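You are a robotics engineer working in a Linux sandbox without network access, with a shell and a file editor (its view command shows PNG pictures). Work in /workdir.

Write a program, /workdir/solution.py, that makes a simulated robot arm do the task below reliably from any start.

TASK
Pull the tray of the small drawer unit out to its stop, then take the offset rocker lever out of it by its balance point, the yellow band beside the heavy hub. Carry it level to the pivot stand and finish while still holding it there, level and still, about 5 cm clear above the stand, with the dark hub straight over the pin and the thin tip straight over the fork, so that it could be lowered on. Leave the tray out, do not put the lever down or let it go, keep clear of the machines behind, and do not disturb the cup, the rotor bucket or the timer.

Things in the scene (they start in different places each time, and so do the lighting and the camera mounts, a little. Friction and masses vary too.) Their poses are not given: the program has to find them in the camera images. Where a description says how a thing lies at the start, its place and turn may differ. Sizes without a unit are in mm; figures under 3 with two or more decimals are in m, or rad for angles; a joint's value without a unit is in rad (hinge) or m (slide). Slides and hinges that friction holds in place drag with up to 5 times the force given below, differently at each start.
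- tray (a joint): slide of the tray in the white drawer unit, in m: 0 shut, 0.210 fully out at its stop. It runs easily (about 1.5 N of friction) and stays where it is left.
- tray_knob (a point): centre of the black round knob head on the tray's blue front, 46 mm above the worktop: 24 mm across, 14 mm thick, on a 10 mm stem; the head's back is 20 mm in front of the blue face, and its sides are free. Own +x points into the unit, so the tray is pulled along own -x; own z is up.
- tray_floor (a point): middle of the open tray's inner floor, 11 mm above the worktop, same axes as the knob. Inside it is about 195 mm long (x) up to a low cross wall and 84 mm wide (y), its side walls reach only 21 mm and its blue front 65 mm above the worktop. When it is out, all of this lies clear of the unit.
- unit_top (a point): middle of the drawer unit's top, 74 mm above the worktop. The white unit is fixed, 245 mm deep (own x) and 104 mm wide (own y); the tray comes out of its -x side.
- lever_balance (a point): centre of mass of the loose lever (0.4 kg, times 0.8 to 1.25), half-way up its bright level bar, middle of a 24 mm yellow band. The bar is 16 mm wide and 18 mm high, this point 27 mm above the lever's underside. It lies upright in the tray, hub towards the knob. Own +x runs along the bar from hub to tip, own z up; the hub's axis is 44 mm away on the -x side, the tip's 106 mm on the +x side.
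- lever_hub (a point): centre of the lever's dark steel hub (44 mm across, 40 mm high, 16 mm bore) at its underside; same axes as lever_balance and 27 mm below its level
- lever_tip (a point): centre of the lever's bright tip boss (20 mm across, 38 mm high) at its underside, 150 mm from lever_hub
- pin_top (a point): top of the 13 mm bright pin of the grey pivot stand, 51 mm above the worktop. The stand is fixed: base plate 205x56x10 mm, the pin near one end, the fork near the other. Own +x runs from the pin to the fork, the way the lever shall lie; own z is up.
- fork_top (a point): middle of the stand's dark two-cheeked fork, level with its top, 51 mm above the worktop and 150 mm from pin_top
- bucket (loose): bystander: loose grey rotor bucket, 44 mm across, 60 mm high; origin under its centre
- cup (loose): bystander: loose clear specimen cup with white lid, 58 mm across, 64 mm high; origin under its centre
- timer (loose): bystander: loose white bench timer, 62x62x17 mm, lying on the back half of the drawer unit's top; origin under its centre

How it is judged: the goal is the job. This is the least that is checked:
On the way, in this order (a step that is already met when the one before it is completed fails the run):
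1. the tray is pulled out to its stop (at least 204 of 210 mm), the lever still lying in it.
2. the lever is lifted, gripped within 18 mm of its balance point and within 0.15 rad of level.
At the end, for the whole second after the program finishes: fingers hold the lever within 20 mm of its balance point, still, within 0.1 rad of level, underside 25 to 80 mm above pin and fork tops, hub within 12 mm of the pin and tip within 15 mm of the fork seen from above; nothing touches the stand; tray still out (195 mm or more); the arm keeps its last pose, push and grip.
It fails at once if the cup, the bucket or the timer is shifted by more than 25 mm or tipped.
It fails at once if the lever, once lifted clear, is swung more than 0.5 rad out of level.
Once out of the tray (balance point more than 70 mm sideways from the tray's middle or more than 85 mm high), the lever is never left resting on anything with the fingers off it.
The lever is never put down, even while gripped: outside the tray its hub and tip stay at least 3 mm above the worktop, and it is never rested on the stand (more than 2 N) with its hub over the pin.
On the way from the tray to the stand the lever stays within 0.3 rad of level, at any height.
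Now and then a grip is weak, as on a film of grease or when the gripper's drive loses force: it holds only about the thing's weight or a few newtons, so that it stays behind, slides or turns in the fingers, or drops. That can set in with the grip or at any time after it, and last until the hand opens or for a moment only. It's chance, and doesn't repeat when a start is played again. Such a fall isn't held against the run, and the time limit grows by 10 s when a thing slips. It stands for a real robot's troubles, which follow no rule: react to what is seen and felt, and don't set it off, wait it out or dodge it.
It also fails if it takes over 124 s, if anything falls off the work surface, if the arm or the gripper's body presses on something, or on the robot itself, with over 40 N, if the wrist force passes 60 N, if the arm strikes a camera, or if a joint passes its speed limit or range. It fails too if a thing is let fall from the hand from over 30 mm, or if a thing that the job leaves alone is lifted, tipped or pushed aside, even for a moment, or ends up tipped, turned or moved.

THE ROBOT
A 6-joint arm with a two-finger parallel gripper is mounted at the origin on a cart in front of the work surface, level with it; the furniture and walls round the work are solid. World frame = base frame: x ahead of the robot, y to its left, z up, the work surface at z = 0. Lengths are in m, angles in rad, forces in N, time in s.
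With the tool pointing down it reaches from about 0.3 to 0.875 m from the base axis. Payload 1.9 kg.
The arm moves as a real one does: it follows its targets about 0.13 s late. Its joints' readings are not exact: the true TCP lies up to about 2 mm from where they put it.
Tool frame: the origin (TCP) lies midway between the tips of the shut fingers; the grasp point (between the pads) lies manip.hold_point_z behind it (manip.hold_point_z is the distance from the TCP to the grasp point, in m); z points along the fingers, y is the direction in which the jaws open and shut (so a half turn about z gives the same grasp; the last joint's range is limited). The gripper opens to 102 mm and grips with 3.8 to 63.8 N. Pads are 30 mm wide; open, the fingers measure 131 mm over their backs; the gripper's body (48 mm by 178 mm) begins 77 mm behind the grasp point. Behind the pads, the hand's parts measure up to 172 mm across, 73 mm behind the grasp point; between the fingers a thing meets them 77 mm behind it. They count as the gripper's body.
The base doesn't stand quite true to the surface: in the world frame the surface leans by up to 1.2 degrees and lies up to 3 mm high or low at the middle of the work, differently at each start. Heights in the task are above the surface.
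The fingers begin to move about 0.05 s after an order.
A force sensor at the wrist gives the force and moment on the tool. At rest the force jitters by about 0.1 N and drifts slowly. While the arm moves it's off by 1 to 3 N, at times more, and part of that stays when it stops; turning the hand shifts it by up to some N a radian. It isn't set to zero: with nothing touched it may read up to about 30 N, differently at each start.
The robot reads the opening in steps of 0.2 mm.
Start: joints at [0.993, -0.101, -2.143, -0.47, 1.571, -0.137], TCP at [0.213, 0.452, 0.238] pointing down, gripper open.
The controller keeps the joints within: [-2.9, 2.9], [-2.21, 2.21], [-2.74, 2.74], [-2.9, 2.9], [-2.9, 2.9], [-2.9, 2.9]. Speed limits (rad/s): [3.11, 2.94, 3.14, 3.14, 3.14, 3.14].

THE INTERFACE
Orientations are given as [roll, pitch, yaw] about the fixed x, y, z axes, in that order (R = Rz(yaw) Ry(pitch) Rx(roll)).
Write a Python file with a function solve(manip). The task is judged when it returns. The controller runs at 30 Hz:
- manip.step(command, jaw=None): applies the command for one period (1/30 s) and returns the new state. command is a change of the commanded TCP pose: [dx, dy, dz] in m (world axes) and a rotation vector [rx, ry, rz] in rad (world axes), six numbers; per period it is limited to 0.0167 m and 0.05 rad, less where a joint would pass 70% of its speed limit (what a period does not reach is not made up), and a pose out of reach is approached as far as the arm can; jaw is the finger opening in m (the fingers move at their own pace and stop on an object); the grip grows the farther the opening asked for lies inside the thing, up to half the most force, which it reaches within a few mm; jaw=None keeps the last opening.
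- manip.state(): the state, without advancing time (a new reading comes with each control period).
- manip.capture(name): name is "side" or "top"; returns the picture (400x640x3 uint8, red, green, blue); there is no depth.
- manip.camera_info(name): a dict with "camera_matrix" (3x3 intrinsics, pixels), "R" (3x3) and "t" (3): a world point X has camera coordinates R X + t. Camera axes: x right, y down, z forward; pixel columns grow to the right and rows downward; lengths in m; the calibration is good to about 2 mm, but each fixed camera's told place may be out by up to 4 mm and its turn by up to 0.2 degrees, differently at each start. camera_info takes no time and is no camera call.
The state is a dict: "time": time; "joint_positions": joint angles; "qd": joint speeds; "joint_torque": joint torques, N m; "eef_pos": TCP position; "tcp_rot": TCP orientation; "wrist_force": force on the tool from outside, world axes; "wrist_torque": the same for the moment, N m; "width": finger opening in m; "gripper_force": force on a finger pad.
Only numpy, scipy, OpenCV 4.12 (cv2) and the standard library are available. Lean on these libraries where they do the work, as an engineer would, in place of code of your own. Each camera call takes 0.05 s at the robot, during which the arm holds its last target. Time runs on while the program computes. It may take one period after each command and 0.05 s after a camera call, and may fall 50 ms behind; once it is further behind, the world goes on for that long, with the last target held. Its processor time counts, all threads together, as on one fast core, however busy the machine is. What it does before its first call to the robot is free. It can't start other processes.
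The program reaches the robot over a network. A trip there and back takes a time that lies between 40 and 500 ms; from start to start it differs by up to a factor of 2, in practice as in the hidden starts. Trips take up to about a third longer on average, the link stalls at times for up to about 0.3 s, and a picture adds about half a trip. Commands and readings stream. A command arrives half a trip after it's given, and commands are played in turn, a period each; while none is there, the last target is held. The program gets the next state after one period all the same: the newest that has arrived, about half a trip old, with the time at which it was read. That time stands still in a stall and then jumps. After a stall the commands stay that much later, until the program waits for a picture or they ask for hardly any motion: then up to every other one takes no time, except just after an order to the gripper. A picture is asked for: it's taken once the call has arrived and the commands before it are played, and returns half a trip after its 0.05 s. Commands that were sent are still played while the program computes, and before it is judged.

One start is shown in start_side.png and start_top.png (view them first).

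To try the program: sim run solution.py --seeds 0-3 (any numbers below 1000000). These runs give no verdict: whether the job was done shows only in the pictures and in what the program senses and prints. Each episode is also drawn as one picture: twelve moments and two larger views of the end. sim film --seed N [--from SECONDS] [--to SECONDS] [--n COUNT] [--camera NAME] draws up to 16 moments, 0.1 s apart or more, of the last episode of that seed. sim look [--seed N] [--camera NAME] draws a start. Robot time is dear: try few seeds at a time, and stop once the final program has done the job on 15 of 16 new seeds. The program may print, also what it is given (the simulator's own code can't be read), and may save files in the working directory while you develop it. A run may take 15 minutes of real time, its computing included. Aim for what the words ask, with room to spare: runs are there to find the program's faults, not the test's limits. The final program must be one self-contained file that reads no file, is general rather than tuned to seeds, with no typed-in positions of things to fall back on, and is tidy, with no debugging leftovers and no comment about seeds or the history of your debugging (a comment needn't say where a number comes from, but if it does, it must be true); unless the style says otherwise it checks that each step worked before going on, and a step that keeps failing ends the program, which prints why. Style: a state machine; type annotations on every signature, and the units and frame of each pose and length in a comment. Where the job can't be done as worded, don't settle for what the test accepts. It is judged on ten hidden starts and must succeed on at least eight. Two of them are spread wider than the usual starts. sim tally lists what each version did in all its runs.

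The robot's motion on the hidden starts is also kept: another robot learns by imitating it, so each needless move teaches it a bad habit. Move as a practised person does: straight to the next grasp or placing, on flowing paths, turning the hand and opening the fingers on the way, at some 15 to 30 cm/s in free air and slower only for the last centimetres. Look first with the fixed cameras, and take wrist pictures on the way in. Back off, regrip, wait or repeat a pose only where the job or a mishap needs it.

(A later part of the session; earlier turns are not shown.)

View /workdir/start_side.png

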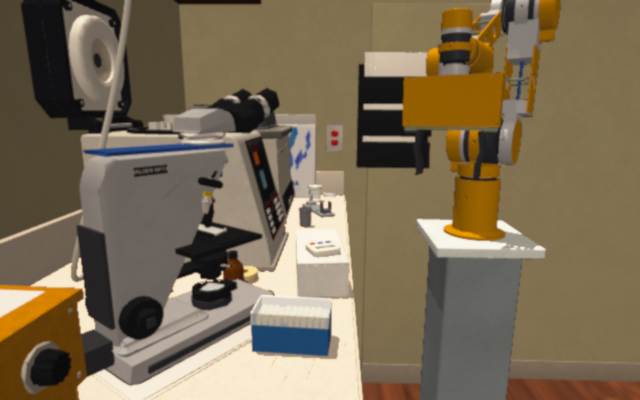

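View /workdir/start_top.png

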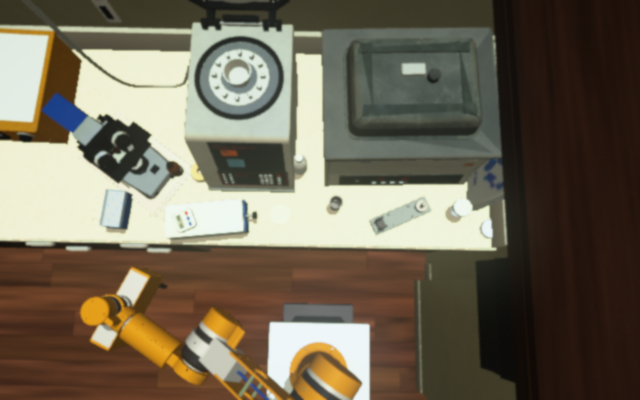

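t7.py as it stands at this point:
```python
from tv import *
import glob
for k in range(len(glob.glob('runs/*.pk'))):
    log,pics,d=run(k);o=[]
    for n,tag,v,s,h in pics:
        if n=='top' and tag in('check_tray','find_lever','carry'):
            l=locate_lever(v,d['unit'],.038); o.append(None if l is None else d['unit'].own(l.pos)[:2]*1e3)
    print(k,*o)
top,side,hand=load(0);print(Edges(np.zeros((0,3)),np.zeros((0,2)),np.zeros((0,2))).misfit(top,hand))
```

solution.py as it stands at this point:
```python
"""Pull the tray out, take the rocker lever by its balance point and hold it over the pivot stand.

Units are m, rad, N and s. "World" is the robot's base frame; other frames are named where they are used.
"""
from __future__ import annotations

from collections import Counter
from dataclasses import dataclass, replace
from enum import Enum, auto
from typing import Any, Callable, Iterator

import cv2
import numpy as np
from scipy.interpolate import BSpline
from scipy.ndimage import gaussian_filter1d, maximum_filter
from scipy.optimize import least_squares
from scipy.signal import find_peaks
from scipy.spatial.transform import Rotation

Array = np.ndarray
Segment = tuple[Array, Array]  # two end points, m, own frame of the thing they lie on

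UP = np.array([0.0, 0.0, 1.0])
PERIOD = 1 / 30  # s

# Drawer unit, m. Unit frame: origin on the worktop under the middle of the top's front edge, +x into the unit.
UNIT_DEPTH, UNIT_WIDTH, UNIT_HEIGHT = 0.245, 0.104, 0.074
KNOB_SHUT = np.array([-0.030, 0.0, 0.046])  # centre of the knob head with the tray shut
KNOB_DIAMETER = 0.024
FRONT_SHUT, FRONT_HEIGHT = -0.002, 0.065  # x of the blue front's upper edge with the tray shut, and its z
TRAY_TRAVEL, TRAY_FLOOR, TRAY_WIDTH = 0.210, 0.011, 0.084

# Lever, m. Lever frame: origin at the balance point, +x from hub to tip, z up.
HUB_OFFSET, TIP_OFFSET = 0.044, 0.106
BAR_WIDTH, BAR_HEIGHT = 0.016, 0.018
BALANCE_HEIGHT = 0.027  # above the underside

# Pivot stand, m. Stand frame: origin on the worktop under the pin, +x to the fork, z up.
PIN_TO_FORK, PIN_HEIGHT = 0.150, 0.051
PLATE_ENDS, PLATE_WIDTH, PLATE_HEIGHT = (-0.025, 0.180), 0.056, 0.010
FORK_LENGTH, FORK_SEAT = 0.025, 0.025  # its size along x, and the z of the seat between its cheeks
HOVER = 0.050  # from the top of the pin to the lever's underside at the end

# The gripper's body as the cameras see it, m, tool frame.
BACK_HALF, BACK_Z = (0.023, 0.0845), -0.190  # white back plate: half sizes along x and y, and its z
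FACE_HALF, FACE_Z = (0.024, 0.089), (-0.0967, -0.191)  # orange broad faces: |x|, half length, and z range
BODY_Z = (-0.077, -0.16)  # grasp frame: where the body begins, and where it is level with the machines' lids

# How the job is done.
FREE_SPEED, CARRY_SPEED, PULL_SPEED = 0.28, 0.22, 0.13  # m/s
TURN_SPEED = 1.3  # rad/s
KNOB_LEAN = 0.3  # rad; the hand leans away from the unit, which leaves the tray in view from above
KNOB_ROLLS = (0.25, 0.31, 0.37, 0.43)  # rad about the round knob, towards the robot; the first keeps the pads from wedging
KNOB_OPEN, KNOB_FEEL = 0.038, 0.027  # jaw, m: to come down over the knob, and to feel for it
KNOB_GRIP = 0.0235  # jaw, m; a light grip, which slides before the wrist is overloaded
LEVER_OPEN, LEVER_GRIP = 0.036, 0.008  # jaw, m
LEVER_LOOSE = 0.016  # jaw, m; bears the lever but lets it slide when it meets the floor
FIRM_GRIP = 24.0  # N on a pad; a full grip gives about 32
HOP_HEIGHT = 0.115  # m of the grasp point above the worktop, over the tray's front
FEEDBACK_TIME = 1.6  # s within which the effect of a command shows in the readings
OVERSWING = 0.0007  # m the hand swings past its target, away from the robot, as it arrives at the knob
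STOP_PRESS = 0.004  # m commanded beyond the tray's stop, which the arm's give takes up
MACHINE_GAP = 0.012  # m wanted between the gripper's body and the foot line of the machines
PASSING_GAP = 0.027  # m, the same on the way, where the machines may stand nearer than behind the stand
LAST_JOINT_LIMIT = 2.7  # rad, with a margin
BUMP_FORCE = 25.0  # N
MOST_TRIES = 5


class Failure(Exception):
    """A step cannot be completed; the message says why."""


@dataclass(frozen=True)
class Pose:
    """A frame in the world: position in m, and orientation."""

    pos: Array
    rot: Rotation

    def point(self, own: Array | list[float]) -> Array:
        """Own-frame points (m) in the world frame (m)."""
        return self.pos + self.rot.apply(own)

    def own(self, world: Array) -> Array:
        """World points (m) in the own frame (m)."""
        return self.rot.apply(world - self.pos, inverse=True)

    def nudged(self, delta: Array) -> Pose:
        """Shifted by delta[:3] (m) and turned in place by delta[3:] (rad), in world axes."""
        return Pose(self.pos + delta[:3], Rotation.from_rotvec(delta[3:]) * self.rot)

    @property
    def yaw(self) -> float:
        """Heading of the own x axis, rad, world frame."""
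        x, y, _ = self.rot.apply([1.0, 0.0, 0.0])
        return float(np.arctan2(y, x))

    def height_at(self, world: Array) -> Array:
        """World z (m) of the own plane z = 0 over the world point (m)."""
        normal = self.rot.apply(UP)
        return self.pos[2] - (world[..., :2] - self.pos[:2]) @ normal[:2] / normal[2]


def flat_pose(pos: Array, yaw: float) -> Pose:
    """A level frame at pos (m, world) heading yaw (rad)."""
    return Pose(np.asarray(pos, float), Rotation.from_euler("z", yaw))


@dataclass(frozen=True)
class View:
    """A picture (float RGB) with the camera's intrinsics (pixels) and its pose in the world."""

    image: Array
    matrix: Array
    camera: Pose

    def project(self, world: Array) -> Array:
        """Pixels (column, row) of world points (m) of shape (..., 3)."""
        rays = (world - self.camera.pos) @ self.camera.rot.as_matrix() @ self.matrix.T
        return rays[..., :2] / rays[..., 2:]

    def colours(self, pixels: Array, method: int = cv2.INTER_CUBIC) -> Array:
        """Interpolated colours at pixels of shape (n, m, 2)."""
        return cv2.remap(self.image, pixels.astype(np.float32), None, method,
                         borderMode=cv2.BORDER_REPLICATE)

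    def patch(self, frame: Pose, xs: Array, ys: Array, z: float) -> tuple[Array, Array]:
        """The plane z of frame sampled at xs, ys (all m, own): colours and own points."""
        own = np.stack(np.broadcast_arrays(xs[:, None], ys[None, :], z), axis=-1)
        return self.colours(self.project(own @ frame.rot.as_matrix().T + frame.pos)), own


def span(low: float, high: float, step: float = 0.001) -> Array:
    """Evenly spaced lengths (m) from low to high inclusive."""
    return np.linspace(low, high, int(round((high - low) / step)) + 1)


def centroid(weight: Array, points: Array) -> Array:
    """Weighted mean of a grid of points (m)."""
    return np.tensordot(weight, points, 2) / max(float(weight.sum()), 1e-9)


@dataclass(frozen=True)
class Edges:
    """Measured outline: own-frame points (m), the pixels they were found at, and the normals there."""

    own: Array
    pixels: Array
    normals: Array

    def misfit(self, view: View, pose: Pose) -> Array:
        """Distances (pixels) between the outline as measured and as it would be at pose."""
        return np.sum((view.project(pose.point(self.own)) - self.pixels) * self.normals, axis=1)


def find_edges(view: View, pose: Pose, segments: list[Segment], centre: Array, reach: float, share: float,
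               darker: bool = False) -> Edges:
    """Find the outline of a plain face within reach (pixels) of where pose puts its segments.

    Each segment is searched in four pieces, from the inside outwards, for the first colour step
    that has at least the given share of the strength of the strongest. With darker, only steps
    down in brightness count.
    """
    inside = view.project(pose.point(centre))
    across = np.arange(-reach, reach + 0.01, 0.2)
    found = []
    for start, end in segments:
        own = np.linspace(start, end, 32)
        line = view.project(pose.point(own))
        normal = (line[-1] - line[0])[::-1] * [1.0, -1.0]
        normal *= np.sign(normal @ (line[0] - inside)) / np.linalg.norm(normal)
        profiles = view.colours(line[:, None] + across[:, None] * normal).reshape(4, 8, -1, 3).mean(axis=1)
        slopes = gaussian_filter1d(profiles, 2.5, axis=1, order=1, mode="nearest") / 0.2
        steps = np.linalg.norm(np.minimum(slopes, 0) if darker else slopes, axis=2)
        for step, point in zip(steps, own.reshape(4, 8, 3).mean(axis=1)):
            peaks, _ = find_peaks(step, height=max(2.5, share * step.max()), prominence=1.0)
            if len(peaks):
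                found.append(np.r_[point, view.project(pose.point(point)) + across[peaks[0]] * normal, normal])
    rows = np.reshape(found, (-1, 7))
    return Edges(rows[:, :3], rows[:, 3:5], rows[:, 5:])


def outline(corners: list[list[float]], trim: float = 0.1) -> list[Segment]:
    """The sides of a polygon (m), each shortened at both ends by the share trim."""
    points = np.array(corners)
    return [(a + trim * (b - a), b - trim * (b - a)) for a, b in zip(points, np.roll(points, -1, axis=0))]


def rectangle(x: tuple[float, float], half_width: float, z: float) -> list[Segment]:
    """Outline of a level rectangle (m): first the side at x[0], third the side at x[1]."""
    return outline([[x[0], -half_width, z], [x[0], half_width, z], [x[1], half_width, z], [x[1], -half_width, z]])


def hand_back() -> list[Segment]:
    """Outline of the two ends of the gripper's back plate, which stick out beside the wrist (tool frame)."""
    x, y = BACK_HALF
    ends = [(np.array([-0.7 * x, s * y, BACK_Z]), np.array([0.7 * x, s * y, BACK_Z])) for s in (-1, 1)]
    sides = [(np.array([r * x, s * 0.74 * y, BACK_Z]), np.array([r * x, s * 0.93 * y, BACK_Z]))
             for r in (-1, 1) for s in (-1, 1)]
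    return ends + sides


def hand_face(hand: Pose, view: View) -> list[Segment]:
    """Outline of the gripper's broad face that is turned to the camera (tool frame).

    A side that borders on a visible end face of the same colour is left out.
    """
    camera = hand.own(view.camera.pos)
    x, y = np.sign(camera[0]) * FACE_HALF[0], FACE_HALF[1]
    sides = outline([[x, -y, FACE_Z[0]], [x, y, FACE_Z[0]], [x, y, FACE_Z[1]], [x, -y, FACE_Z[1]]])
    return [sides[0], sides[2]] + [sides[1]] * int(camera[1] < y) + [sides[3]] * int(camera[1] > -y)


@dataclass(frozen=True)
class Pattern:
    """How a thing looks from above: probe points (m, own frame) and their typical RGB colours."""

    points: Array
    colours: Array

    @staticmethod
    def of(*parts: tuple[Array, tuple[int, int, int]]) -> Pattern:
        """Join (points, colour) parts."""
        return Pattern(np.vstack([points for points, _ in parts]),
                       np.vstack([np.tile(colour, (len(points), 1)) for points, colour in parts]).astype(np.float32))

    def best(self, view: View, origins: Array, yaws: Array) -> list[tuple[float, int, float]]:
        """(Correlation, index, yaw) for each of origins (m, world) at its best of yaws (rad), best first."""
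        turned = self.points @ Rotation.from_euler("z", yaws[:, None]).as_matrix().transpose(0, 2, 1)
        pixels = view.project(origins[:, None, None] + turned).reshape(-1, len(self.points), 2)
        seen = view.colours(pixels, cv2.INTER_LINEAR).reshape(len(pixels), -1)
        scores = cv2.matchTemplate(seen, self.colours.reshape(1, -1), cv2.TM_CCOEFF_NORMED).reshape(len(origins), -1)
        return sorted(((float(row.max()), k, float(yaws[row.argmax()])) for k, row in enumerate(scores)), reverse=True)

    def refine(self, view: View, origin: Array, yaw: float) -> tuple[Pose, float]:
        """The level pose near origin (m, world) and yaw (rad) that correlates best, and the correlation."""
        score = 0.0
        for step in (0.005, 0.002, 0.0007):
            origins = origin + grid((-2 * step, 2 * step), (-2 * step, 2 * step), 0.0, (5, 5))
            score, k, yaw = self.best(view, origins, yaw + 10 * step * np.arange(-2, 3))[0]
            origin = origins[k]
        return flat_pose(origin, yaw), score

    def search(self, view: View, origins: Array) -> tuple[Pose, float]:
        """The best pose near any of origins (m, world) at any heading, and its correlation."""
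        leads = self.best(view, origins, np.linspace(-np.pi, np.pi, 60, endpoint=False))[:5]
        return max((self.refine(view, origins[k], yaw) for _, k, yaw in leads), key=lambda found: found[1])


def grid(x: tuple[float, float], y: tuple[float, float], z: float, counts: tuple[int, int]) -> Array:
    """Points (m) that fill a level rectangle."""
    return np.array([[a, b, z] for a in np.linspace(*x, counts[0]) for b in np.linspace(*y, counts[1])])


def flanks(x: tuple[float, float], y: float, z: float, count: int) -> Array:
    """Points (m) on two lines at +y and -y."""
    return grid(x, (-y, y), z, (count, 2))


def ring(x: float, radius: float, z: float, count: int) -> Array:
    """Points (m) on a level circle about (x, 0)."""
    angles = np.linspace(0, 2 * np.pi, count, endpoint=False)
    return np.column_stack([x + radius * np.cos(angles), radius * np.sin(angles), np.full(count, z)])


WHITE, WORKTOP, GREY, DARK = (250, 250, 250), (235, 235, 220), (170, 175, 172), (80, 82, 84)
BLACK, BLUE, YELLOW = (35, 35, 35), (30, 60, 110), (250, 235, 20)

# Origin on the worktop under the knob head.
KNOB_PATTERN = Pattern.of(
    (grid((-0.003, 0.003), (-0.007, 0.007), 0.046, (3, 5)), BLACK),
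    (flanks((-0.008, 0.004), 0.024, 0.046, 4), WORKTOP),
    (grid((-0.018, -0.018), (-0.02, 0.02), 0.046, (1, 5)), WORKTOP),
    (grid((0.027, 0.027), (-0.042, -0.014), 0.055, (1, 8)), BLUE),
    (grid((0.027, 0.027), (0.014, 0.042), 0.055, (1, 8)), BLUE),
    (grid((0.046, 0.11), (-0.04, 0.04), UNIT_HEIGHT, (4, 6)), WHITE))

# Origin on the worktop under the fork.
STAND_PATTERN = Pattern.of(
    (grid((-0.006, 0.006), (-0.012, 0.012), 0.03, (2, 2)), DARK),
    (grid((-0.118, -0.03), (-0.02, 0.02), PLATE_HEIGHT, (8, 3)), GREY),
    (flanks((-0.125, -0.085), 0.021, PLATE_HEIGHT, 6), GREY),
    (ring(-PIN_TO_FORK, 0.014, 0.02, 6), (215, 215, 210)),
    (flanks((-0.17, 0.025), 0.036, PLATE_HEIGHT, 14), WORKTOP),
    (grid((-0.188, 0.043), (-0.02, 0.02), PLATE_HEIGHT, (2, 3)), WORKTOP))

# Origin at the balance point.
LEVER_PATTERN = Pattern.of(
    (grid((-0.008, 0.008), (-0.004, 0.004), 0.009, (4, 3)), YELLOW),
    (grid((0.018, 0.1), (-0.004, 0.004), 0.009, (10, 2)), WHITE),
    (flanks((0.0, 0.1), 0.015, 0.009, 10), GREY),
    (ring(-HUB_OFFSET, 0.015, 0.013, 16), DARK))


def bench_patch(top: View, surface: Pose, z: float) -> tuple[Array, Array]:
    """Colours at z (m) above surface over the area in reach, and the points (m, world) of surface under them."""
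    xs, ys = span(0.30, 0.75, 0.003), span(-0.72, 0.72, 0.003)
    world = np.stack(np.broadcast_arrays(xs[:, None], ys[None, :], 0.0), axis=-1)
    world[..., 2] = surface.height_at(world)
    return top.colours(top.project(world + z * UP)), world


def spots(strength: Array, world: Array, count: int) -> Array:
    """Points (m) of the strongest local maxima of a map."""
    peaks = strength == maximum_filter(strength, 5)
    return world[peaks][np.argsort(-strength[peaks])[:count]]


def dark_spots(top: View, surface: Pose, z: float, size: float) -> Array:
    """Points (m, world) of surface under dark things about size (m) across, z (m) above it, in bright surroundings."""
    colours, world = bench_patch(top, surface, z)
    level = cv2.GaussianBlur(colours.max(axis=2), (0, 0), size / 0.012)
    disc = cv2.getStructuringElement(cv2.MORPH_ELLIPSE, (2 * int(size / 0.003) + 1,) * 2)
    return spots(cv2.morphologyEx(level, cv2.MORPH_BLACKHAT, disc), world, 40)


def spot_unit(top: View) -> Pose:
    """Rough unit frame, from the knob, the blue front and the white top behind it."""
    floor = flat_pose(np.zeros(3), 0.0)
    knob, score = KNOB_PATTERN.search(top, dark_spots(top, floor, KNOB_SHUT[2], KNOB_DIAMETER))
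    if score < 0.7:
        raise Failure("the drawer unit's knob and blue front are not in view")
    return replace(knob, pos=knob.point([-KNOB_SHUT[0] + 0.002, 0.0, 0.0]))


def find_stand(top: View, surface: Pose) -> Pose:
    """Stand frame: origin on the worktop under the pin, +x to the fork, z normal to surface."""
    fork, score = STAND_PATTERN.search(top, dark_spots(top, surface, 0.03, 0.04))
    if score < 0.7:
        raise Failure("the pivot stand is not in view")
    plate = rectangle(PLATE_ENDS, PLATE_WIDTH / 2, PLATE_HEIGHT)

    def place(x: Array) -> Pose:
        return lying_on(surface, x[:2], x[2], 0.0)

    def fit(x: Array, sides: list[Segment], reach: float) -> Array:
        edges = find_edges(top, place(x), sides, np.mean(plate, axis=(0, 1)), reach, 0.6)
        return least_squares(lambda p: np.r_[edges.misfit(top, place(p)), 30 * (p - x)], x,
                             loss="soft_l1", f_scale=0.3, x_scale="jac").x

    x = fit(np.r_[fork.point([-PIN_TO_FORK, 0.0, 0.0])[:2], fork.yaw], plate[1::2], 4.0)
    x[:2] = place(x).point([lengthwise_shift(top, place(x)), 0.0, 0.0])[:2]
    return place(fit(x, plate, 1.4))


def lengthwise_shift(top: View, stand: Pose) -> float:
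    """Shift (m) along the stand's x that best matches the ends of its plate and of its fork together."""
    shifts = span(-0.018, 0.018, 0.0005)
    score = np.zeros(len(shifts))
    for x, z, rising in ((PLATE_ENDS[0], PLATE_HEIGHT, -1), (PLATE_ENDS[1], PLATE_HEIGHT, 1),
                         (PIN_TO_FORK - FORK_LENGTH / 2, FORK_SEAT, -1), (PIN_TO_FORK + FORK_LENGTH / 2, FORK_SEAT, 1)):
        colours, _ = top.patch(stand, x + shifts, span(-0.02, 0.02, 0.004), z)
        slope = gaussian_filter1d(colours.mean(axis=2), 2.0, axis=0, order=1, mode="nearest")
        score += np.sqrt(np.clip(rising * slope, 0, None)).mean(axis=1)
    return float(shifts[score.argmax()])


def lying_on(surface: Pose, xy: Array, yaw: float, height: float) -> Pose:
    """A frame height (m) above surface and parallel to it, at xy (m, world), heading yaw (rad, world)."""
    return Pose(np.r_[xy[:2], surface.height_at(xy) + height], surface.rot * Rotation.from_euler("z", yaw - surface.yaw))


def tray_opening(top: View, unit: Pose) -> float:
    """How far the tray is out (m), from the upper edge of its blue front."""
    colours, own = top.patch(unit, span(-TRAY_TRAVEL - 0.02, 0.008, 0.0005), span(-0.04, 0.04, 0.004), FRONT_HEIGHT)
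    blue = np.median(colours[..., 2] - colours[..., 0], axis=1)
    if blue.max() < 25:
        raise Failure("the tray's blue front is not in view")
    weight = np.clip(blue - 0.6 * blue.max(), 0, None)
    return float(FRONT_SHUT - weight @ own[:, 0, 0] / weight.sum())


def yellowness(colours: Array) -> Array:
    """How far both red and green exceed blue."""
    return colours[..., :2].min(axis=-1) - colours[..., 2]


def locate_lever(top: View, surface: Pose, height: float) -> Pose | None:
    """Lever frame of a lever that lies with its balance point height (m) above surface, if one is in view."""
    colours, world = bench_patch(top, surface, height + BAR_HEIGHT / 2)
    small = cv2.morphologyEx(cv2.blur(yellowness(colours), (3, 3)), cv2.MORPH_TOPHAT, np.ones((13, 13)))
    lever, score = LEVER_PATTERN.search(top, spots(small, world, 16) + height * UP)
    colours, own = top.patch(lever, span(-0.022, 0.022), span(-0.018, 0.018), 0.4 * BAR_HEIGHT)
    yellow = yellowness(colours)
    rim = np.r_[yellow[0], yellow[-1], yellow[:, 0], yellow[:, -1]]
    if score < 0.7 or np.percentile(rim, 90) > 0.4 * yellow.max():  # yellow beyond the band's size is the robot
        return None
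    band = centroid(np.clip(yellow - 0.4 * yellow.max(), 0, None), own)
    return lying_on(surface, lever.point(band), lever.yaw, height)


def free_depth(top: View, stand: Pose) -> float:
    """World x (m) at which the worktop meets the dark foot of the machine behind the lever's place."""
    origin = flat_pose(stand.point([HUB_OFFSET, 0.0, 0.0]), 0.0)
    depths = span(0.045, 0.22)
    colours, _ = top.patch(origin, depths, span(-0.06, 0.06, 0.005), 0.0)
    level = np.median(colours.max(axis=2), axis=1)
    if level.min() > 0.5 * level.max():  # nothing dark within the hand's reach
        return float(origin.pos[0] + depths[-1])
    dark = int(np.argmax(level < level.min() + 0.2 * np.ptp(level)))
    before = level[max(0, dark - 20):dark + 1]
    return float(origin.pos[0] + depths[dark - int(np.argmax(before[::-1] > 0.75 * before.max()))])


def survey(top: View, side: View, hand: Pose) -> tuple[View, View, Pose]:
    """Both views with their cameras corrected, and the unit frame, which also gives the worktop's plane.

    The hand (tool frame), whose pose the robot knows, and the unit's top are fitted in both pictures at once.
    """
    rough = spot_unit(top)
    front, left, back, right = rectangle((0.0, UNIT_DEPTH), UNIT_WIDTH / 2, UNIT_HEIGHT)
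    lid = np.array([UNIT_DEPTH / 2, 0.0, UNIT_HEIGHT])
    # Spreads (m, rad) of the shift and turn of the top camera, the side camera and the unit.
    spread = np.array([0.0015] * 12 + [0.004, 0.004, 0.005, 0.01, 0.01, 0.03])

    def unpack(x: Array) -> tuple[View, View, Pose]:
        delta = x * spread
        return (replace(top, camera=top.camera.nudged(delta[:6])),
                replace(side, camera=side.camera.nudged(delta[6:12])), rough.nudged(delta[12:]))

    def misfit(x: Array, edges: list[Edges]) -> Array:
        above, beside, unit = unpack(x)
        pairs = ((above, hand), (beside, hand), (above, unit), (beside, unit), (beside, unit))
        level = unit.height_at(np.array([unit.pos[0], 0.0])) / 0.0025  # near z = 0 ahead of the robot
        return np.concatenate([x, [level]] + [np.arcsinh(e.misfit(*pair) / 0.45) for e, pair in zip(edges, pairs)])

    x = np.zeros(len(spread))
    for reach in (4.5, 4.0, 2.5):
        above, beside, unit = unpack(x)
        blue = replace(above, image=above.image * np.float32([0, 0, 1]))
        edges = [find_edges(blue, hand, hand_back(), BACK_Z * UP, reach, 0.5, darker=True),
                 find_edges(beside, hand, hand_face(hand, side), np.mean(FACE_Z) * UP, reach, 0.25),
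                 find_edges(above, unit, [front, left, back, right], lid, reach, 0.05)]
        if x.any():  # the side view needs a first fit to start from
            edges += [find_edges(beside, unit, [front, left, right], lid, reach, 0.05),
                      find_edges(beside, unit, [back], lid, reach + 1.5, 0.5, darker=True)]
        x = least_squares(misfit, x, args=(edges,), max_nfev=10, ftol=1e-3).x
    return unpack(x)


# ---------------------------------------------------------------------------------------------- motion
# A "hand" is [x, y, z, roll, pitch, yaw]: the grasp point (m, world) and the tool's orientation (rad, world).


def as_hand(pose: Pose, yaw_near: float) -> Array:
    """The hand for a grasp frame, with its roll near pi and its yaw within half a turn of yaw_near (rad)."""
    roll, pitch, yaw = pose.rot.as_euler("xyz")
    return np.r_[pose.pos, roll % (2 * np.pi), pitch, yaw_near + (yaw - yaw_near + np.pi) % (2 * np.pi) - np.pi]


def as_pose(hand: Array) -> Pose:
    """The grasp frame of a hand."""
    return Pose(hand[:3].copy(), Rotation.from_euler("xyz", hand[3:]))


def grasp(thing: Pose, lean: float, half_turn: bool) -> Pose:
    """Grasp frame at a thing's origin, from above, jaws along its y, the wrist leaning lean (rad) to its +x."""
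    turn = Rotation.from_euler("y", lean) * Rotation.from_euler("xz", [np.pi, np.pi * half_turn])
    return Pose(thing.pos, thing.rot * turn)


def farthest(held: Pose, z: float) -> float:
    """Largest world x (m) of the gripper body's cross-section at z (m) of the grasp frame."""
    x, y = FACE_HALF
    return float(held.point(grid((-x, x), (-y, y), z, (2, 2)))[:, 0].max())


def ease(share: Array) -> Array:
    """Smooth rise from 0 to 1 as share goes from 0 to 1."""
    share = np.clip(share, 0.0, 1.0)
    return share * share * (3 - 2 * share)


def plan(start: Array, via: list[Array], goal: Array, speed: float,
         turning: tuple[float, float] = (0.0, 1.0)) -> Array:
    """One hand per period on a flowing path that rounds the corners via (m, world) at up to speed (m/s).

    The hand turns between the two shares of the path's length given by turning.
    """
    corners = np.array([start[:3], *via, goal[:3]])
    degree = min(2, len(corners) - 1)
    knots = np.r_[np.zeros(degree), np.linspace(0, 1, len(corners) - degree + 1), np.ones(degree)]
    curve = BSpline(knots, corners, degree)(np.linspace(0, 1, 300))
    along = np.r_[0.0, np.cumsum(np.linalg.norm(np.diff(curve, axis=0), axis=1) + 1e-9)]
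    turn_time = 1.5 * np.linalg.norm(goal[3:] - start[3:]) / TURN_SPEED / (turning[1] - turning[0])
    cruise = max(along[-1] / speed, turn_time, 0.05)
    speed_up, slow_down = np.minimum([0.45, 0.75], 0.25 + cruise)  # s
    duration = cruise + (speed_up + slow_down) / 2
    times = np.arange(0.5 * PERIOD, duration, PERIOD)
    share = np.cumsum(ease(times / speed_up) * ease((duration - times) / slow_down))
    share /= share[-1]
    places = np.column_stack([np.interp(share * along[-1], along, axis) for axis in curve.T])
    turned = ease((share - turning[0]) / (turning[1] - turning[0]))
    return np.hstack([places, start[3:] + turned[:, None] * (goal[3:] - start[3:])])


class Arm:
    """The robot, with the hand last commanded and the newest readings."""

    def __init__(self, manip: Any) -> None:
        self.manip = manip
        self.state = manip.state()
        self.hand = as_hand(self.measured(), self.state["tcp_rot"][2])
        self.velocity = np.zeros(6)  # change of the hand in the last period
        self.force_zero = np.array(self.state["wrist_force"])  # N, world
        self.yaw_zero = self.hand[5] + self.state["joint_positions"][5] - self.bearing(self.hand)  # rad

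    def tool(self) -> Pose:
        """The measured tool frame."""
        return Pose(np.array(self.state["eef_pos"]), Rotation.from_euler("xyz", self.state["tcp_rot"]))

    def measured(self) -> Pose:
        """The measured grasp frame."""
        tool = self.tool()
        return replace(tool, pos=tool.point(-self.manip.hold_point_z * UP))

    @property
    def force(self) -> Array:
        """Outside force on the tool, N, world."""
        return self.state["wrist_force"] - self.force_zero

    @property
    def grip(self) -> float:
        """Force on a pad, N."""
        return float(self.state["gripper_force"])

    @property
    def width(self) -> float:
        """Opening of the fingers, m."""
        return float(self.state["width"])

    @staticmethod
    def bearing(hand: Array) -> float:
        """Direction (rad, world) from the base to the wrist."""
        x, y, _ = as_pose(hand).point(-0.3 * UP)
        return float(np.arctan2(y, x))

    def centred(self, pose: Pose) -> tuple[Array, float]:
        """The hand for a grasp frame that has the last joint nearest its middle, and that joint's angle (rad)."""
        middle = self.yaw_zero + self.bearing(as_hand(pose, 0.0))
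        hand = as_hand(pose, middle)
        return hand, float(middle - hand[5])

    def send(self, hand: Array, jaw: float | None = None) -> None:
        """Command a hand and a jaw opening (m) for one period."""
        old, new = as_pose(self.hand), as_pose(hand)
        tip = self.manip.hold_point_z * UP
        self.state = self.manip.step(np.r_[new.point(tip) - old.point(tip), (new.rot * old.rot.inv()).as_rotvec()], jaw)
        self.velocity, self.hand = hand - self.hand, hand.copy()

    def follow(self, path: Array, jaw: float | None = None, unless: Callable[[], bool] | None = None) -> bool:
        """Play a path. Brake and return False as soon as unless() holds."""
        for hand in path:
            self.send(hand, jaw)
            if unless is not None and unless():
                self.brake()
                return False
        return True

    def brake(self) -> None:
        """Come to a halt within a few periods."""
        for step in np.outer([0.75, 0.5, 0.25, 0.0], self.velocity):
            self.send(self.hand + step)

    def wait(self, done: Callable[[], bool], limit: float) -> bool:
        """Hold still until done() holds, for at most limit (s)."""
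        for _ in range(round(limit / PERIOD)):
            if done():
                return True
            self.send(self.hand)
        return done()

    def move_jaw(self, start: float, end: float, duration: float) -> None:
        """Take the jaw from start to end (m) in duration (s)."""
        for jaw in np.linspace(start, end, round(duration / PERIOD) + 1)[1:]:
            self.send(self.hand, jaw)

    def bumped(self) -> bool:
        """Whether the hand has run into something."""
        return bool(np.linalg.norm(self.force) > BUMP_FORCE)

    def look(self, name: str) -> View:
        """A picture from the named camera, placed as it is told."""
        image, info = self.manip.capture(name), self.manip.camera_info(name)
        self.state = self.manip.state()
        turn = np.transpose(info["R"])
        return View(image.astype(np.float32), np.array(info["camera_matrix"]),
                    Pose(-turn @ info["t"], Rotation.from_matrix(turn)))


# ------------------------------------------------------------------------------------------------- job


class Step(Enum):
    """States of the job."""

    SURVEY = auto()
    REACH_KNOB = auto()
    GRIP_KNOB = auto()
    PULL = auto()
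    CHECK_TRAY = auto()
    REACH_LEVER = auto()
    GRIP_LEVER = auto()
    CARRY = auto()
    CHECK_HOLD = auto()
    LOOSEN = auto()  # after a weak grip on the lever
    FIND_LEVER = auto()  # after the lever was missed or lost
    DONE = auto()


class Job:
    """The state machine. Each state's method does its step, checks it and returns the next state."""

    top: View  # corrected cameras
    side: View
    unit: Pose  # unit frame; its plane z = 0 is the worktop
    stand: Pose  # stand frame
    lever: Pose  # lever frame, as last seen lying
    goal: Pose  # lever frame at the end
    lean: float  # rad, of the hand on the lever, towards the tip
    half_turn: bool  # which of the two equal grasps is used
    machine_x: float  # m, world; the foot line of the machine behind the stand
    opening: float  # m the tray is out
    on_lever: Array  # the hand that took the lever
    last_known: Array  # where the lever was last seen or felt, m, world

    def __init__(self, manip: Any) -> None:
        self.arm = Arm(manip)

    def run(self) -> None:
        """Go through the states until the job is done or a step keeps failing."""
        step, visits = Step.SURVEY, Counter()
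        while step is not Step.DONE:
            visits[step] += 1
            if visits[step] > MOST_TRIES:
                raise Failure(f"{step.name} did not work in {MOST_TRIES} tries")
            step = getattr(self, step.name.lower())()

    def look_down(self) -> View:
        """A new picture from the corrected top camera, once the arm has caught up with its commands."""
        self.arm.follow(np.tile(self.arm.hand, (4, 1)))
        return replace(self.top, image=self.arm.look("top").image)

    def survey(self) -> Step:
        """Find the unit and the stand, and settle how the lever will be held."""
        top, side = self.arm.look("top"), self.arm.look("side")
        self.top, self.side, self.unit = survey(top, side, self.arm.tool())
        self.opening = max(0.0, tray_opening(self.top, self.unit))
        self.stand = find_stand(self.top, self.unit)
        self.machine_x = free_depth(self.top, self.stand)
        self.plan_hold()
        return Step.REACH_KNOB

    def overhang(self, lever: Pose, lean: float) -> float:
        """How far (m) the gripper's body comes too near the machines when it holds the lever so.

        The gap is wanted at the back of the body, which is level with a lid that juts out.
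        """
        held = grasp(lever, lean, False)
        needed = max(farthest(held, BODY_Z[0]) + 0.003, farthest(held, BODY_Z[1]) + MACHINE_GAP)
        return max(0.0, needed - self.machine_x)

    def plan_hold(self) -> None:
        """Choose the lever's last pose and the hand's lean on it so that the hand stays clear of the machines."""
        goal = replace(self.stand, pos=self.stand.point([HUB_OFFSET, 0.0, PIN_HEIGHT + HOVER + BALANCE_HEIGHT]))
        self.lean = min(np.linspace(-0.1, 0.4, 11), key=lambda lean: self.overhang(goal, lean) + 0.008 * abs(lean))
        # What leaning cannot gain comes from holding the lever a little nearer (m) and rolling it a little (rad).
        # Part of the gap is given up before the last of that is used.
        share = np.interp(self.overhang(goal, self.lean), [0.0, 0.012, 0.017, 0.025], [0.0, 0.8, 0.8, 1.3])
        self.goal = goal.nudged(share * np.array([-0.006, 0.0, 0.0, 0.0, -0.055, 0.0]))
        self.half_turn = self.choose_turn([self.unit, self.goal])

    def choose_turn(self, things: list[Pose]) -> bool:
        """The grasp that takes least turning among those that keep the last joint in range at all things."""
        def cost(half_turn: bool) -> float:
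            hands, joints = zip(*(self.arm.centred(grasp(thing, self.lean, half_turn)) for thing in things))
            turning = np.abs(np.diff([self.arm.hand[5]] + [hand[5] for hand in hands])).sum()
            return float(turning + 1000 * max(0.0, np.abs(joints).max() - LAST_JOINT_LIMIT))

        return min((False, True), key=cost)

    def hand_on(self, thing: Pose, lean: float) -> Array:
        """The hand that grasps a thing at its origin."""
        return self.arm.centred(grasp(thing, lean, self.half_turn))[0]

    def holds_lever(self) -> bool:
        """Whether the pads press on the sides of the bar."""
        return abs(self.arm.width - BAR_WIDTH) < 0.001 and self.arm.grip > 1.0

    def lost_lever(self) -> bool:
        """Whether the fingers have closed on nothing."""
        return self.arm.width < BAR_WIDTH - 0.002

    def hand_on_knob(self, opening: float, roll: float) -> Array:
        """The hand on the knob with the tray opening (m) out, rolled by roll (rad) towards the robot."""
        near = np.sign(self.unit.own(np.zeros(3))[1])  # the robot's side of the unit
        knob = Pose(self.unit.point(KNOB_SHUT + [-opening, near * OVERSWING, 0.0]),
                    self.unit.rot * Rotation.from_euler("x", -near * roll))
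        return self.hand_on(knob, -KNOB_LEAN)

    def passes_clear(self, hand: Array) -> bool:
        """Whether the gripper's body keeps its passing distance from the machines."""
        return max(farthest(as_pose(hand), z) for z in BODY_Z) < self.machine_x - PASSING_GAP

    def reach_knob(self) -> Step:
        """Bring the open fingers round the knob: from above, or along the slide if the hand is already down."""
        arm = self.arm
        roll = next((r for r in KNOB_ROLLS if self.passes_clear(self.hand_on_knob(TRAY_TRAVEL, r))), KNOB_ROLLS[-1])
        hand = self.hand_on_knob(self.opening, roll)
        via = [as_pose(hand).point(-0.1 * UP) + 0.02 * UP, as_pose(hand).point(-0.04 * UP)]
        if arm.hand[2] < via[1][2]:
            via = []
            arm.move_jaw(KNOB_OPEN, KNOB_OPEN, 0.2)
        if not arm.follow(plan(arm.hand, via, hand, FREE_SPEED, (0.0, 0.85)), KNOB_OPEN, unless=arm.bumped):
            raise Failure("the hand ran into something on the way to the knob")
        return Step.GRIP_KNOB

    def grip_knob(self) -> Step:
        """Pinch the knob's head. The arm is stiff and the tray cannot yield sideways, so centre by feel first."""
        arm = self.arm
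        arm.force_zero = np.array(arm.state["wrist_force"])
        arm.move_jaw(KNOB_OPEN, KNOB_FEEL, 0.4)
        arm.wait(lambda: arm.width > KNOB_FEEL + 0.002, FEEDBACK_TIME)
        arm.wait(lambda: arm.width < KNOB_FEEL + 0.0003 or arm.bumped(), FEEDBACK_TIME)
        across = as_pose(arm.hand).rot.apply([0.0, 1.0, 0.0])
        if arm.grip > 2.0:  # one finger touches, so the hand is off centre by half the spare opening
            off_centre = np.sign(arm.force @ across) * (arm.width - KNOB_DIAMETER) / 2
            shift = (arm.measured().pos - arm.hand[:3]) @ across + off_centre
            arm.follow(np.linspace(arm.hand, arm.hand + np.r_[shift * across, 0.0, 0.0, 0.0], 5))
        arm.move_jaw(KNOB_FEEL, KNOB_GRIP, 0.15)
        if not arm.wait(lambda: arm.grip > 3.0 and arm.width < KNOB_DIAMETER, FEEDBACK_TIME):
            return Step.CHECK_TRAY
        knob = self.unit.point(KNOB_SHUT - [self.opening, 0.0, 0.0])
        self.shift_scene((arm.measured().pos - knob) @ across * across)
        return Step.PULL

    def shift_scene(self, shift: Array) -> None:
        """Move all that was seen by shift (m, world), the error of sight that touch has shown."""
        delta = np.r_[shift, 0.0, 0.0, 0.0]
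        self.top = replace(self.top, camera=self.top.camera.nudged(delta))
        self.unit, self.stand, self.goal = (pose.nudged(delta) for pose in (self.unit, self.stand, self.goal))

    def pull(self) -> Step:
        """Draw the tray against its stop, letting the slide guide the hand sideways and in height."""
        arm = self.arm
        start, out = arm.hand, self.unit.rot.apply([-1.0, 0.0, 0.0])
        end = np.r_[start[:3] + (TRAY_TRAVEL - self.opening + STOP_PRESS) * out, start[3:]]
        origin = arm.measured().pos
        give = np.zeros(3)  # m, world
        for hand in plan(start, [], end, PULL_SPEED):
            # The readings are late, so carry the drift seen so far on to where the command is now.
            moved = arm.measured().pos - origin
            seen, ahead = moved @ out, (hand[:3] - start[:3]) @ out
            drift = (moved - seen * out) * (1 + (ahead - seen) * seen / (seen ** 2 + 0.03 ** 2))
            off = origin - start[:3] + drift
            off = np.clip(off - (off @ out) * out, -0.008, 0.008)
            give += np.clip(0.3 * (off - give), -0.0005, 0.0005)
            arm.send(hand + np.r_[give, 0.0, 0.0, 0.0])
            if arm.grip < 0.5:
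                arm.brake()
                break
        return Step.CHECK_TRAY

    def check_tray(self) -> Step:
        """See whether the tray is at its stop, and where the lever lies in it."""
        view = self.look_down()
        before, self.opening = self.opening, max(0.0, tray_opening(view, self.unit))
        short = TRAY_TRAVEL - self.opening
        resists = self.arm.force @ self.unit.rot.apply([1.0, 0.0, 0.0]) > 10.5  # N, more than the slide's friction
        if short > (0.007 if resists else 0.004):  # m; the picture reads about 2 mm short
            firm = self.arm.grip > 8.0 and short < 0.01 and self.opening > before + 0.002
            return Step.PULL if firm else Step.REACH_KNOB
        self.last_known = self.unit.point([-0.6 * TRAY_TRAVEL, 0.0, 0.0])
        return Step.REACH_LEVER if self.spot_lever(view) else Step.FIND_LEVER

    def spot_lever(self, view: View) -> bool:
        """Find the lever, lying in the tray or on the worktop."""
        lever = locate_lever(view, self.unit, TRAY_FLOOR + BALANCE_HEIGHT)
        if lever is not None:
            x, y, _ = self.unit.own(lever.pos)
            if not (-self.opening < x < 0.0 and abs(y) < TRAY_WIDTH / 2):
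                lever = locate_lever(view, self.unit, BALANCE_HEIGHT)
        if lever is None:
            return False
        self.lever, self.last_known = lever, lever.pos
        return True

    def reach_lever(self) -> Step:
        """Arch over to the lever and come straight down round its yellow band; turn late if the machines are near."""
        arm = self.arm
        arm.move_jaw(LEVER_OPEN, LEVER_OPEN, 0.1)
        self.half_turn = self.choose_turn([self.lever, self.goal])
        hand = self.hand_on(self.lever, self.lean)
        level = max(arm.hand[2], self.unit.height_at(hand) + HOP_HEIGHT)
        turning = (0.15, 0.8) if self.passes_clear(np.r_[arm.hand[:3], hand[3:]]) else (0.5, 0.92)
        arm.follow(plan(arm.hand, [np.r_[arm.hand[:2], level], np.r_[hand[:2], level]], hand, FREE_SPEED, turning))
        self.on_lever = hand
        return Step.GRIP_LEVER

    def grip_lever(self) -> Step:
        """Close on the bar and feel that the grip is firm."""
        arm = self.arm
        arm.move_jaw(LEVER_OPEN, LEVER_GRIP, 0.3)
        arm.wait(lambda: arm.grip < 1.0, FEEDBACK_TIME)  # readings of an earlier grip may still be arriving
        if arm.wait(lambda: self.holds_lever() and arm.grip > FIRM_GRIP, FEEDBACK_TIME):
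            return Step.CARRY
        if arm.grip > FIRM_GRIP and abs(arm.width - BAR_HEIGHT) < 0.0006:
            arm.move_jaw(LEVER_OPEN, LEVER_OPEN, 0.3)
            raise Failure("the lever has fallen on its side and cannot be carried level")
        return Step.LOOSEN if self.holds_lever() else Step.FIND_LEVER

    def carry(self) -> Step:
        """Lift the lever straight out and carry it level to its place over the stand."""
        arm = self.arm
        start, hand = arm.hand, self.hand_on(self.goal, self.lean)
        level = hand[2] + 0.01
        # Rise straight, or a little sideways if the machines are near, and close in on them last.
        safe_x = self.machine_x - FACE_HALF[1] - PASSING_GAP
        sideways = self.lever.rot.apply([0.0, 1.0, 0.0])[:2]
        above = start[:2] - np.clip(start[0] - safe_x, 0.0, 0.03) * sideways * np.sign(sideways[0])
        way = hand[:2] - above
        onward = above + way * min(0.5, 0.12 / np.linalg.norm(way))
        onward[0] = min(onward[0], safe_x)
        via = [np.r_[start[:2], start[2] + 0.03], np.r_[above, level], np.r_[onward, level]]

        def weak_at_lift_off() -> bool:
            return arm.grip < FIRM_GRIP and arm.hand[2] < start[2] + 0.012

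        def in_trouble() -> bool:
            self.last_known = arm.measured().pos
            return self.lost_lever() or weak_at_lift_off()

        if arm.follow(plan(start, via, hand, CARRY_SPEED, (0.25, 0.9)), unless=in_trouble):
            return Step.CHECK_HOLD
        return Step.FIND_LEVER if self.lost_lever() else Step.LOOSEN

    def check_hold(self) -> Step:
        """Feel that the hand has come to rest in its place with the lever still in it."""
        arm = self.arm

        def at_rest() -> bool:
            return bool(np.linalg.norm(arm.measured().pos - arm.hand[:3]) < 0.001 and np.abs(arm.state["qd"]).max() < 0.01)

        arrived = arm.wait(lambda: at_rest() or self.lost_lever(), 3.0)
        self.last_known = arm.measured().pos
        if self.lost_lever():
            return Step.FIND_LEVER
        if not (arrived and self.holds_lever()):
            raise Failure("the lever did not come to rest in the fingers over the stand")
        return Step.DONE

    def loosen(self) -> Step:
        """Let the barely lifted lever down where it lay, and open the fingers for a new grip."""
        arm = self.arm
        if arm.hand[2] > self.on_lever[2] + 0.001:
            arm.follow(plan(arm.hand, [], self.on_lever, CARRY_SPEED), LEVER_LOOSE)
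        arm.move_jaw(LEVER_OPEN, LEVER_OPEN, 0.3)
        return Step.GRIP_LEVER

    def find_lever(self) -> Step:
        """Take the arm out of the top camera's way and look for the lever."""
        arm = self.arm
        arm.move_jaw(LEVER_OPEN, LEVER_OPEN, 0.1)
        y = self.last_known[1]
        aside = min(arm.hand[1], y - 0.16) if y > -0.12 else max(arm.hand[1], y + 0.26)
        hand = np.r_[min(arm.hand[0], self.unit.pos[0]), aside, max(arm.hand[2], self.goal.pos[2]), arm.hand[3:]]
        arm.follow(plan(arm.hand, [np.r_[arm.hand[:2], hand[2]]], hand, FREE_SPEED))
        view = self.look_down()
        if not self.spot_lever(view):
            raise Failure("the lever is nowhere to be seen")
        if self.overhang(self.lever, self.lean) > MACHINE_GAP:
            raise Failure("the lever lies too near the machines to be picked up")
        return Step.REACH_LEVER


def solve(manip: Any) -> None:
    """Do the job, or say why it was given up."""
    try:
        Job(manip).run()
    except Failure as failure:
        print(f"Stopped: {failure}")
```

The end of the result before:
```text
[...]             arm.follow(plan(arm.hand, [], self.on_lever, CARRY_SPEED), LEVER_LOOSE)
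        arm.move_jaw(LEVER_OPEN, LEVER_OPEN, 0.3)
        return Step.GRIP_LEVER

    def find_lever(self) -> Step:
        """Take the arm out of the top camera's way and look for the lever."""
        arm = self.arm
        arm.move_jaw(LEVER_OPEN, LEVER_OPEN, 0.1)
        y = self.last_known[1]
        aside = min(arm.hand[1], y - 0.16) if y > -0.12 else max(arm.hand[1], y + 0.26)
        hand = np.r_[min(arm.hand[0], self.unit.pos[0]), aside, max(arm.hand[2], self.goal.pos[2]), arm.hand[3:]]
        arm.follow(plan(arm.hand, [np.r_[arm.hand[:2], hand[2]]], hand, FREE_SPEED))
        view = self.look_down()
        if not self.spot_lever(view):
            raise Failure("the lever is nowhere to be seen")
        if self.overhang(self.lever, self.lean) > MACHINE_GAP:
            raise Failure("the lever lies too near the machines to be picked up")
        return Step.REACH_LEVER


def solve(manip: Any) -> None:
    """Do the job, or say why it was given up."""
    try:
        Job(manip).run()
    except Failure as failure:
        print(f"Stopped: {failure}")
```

```bash
cd /workdir; cp solution.py prev.py; python3 - <<'E'
s=open('solution.py').read()
def rep(a,b):
    global s
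    assert a in s,a
    s=s.replace(a,b)
rep("Any, Callable, Iterator","Any, Callable")
rep("HUB_OFFSET, TIP_OFFSET = 0.044, 0.106","HUB_OFFSET = 0.044  # from the hub's axis to the balance point")
rep("KNOB_ROLLS = (0.25, 0.31, 0.37, 0.43)  # rad about the round knob, towards the robot; the first keeps the pads from wedging",
    "# Roll (rad) about the round knob, towards the robot: the least keeps the pads from wedging, more clears the machines.\nKNOB_ROLLS = (0.25, 0.31, 0.37, 0.43)")
rep("MOST_TRIES = 5\n\n","MOST_TRIES = 5  # of any one step\n\n")
rep('@dataclass(frozen=True)\nclass View','# ---------------------------------------------------------------------------------------------- vision\n\n\n@dataclass(frozen=True)\nclass View')
rep("    Each segment is searched in four pieces, from the inside outwards, for the first colour step\n    that has at least the given share of the strength of the strongest. With darker, only steps\n    down in brightness count.",
    "    Each segment is searched in four pieces, outwards from the face's centre (m, own frame), for the\n    first colour step that has at least the given share of the strength of the strongest. With\n    darker, only steps down in brightness count.")
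rep("# Origin on the worktop under the knob head.","# Knob frame (m): origin on the worktop under the knob head, axes as the unit's.")
rep("# Origin on the worktop under the fork.","# Fork frame (m): origin on the worktop under the fork, axes as the stand's.")
rep("# Origin at the balance point.","# Lever frame (m).")
rep("    def place(x: Array) -> Pose:\n",'    def place(x: Array) -> Pose:\n        """The stand frame for x = [pin x, pin y (m, world), yaw (rad)]."""\n')
rep("reach: float) -> Array:\n        edges = find_edges(top, place",'reach: float) -> Array:\n        """x moved so that the given sides of the plate meet edges within reach (pixels)."""\n        edges = find_edges(top, place')
rep("    for x, z, rising in ((PLATE_ENDS[0], PLATE_HEIGHT, -1), (PLATE_ENDS[1], PLATE_HEIGHT, 1),\n                         (PIN_TO_FORK - FORK_LENGTH / 2, FORK_SEAT, -1), (PIN_TO_FORK + FORK_LENGTH / 2, FORK_SEAT, 1)):\n",
    "    ends = [(PLATE_ENDS[0], PLATE_HEIGHT, -1), (PLATE_ENDS[1], PLATE_HEIGHT, 1)]\n    ends += [(PIN_TO_FORK + side * FORK_LENGTH / 2, FORK_SEAT, side) for side in (-1, 1)]\n    for x, z, rising in ends:\n")
rep('    return Pose(np.r_[xy[:2], surface.height_at(xy) + height], surface.rot * Rotation.from_euler("z", yaw - surface.yaw))','    turn = Rotation.from_euler("z", yaw - surface.yaw)\n    return Pose(np.r_[xy[:2], surface.height_at(xy) + height], surface.rot * turn)')
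rep("blue.max() < 25","blue.max() < 12")
rep("    band = centroid(np.clip(yellow - 0.4 * yellow.max(), 0, None), own)\n","    purity = yellow / (colours.max(axis=2) + 20.0)  # much the same in light and shade\n    band = centroid(np.clip(purity - 0.4 * purity.max(), 0, None), own)\n")
rep('''def survey(top: View, side: View, hand: Pose) -> tuple[View, View, Pose]:
    """Both views with their cameras corrected, and''','''def fit_scene(top: View, side: View, hand: Pose) -> tuple[View, Pose]:
    """The top view with its camera corrected, and''')
rep("    return unpack(x)\n","    above, _, unit = unpack(x)\n    return above, unit\n")
rep("self.top, self.side, self.unit = survey(top","self.top, self.unit = fit_scene(top")
rep("    top: View  # corrected cameras\n    side: View\n","    top: View  # with the corrected camera\n")
rep("        self.yaw_zero = self.hand[5] + self.state[\"joint_positions\"][5] - self.bearing(self.hand)  # rad","        # Yaw (rad, world) of the hand when both the last joint and the wrist's bearing are zero.\n        self.yaw_zero = self.hand[5] + self.state[\"joint_positions\"][5] - self.bearing(self.hand)")
rep("            arm.move_jaw(KNOB_OPEN, KNOB_OPEN, 0.2)\n","            arm.release(KNOB_OPEN)\n")
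rep("        arm.wait(lambda: arm.width > KNOB_FEEL + 0.002, FEEDBACK_TIME)\n","")
rep("        arm.wait(lambda: arm.grip < 1.0, FEEDBACK_TIME)  # readings of an earlier grip may still be arriving\n","")
rep("            arm.move_jaw(LEVER_OPEN, LEVER_OPEN, 0.3)\n            raise","            arm.release(LEVER_OPEN)\n            raise")
rep("        arm.move_jaw(LEVER_OPEN, LEVER_OPEN, 0.3)\n","        arm.release(LEVER_OPEN)\n")
s=s.replace("arm.move_jaw(LEVER_OPEN, LEVER_OPEN, 0.1)","arm.pause(0.1, LEVER_OPEN)")
rep("self.arm.follow(np.tile(self.arm.hand, (4, 1)))","self.arm.pause(0.13)")
rep("    def move_jaw(",'''    def pause(self, duration: float, jaw: float | None = None) -> None:
        """Hold still for duration (s), commanding jaw (m) if given."""
        self.follow(np.tile(self.hand, (round(duration / PERIOD), 1)), jaw)

    def release(self, jaw: float) -> None:
        """Open the fingers to jaw (m) and see that they do."""
        self.send(self.hand, jaw)
        if not self.wait(lambda: self.width > jaw - 0.007, FEEDBACK_TIME):
            raise Failure("the fingers did not open")

    def move_jaw(''')
rep("        self.half_turn = self.choose_turn([self.lever, self.goal])\n","")
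rep("to be picked up\")\n","to be picked up\")\n        self.half_turn = self.choose_turn([self.lever, self.goal])\n")
rep('''            return bool(np.linalg.norm(arm.measured().pos - arm.hand[:3]) < 0.001 and np.abs(arm.state["qd"]).max() < 0.01)
''','''            gap = np.linalg.norm(arm.measured().pos - arm.hand[:3])  # m
            return bool(gap < 0.001 and np.abs(arm.state["qd"]).max() < 0.01)
''')
rep("            step = getattr(self, step.name.lower())()\n",'''            if visits[step] > 1:
                print(f"{step.name}: try {visits[step]}")
            step = getattr(self, step.name.lower())()
        print(f"Done: tray seen {self.opening * 1000:.0f} mm out, lever held with {self.arm.grip:.0f} N")
''')
rep("        hand = self.hand_on_knob(self.opening, roll)\n        via = [as_pose(hand).point(-0.1 * UP) + 0.02 * UP, as_pose(hand).point(-0.04 * UP)]\n","        hand = self.hand_on_knob(self.opening, roll)\n        via = [as_pose(hand).point(-0.1 * UP) + 0.02 * UP, as_pose(hand).point(-0.04 * UP)]  # m, world\n")
rep("        origin = arm.measured().pos\n","        origin = arm.measured().pos  # m, world\n")
rep("        short = TRAY_TRAVEL - self.opening\n","        short = TRAY_TRAVEL - self.opening  # m\n")
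rep("self.unit.height_at(hand) + HOP_HEIGHT)\n","self.unit.height_at(hand) + HOP_HEIGHT)  # m, world z\n")
rep("        level = hand[2] + 0.01\n","        level = hand[2] + 0.01  # m, world z\n")
rep("FACE_HALF[1] - PASSING_GAP\n","FACE_HALF[1] - PASSING_GAP  # m, world\n")
rep("np.r_[above, level], np.r_[onward, level]]\n","np.r_[above, level], np.r_[onward, level]]  # m, world\n")
rep("        y = self.last_known[1]\n","        # Stand (m, world y) to the lever's right, or well to its left if it lies far to the right already.\n        y = self.last_known[1]\n")
rep("    limit" if False else "        def weak_at_lift_off() -> bool:\n",'        def weak_at_lift_off() -> bool:\n            """Whether the pad force has sagged while the lever can still be let down again."""\n')
open('solution.py','w').write(s)
E
awk 'length>120{print FILENAME": "FNR}' solution.py; sed -i "s/P(d\[n\]))/P(d.get(n,d['top'])))/" tv.py; python3 t7.py | tr '\n' ' '; python3 - <<'E'
import ast
t=ast.parse(open('/workdir/solution.py').read())
for f in ast.walk(t):
    if isinstance(f,ast.FunctionDef):
        if f.returns is None or any(a.annotation is None and a.arg!='self' for a in f.args.args): print('unannotated',f.name)
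E
sim run solution.py --seeds 1000-1007 | grep -v -e printed | sed 's/(forces smoothed.*limit)//'
```

```text
0 [-131.58    6.33] [-131.8     8.02] 1 [-134.89    0.69] 2 [-137.11    6.05] 3 [-137.12    6.05] 4 [-132.55   -1.06] 5 [-136.73    0.74] [-136.13    2.3 ] 6 [-137.38   -2.62] 7 [-133.33    0.08] [-324.73   -2.26] [-324.61    0.45] [-323.49    2.94] [-322.42    5.36] [-321.05    7.99] 8 [-134.68    1.22] [-134.55    0.72] 9 [-134.36   -1.41] 10 [-134.97   -0.88] 11 [-135.57    4.2 ] 12 [-3.66 -1.76] [-132.57   -1.02] [-376.19   17.59] 13 [-137.39   -2.64] None None None None 14 [-135.5     2.92] 15 [-133.1     1.63] 16 [-132.21    3.73] 17 18 [-134.88   -3.57] 19 [-133.95    0.34] 20 [-134.5     4.29] 21 [-135.83    2.08] 22 [-131.7     0.56] 23 [-132.63    5.35] 24 [-133.57    6.95] 25 [-134.93   -3.55] 26 [-133.97    6.03] 27 [-136.89    6.1 ] 28 [-133.56    6.94] 29 [-131.73   -2.35] [] seed 1000: ran (17.2 s, 0.17 s of it while the program computed)
  peaks : {'wrist_N': 20.96, 'joint_speed': 0.6}
    Done: tray seen 208 mm out, lever held with 32 N
seed 1001: ran (15.48 s, 0.16 s of it while the program computed)
  peaks : {'wrist_N': 22.14, 'joint_speed': 0.56}
    Done: tray seen 210 mm out, lever held with 32 N
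seed 1002: ran (15.92 s, 0.17 s of it while the program computed)
  peaks : {'wrist_N': 19.23, 'joint_speed': 0.5}
    Done: tray seen 210 mm out, lever held with 32 N
seed 1003: ran (16.03 s, 0.17 s of it while the program computed)
  peaks : {'wrist_N': 23.56, 'joint_speed': 0.48}
    Done: tray seen 207 mm out, lever held with 32 N
seed 1004: ran (15.72 s, 0.17 s of it while the program computed)
  peaks : {'wrist_N': 16.35, 'joint_speed': 0.47}
    Done: tray seen 207 mm out, lever held with 32 N
seed 1005: ran (20.87 s, 0.17 s of it while the program computed)
  peaks : {'wrist_N': 22.0, 'joint_speed': 0.52}
    Done: tray seen 209 mm out, lever held with 32 N
seed 1006: ran (16.53 s, 0.16 s of it while the program computed)
  peaks : {'wrist_N': 22.88, 'joint_speed': 0.51}
    Done: tray seen 209 mm out, lever held with 32 N
seed 1007: ran (16.57 s, 0.17 s of it while the program computed)
  peaks : {'wrist_N': 23.35, 'joint_speed': 0.61}
    Done: tray seen 209 mm out, lever held with 32 N
seed 1000 drawn, picture: /workdir/pics/film_52_1000.png
seed 1001 drawn, picture: /workdir/pics/film_52_1001.png
seed 1002 drawn, picture: /workdir/pics/film_52_1002.png
seed 1003 drawn, picture: /workdir/pics/film_52_1003.png
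seed 1004 drawn, picture: /workdir/pics/film_52_1004.png
seed 1005 drawn, picture: /workdir/pics/film_52_1005.png
seed 1006 drawn, picture: /workdir/pics/film_52_1006.png
seed 1007 drawn, picture: /workdir/pics/film_52_1007.png
8 run
```

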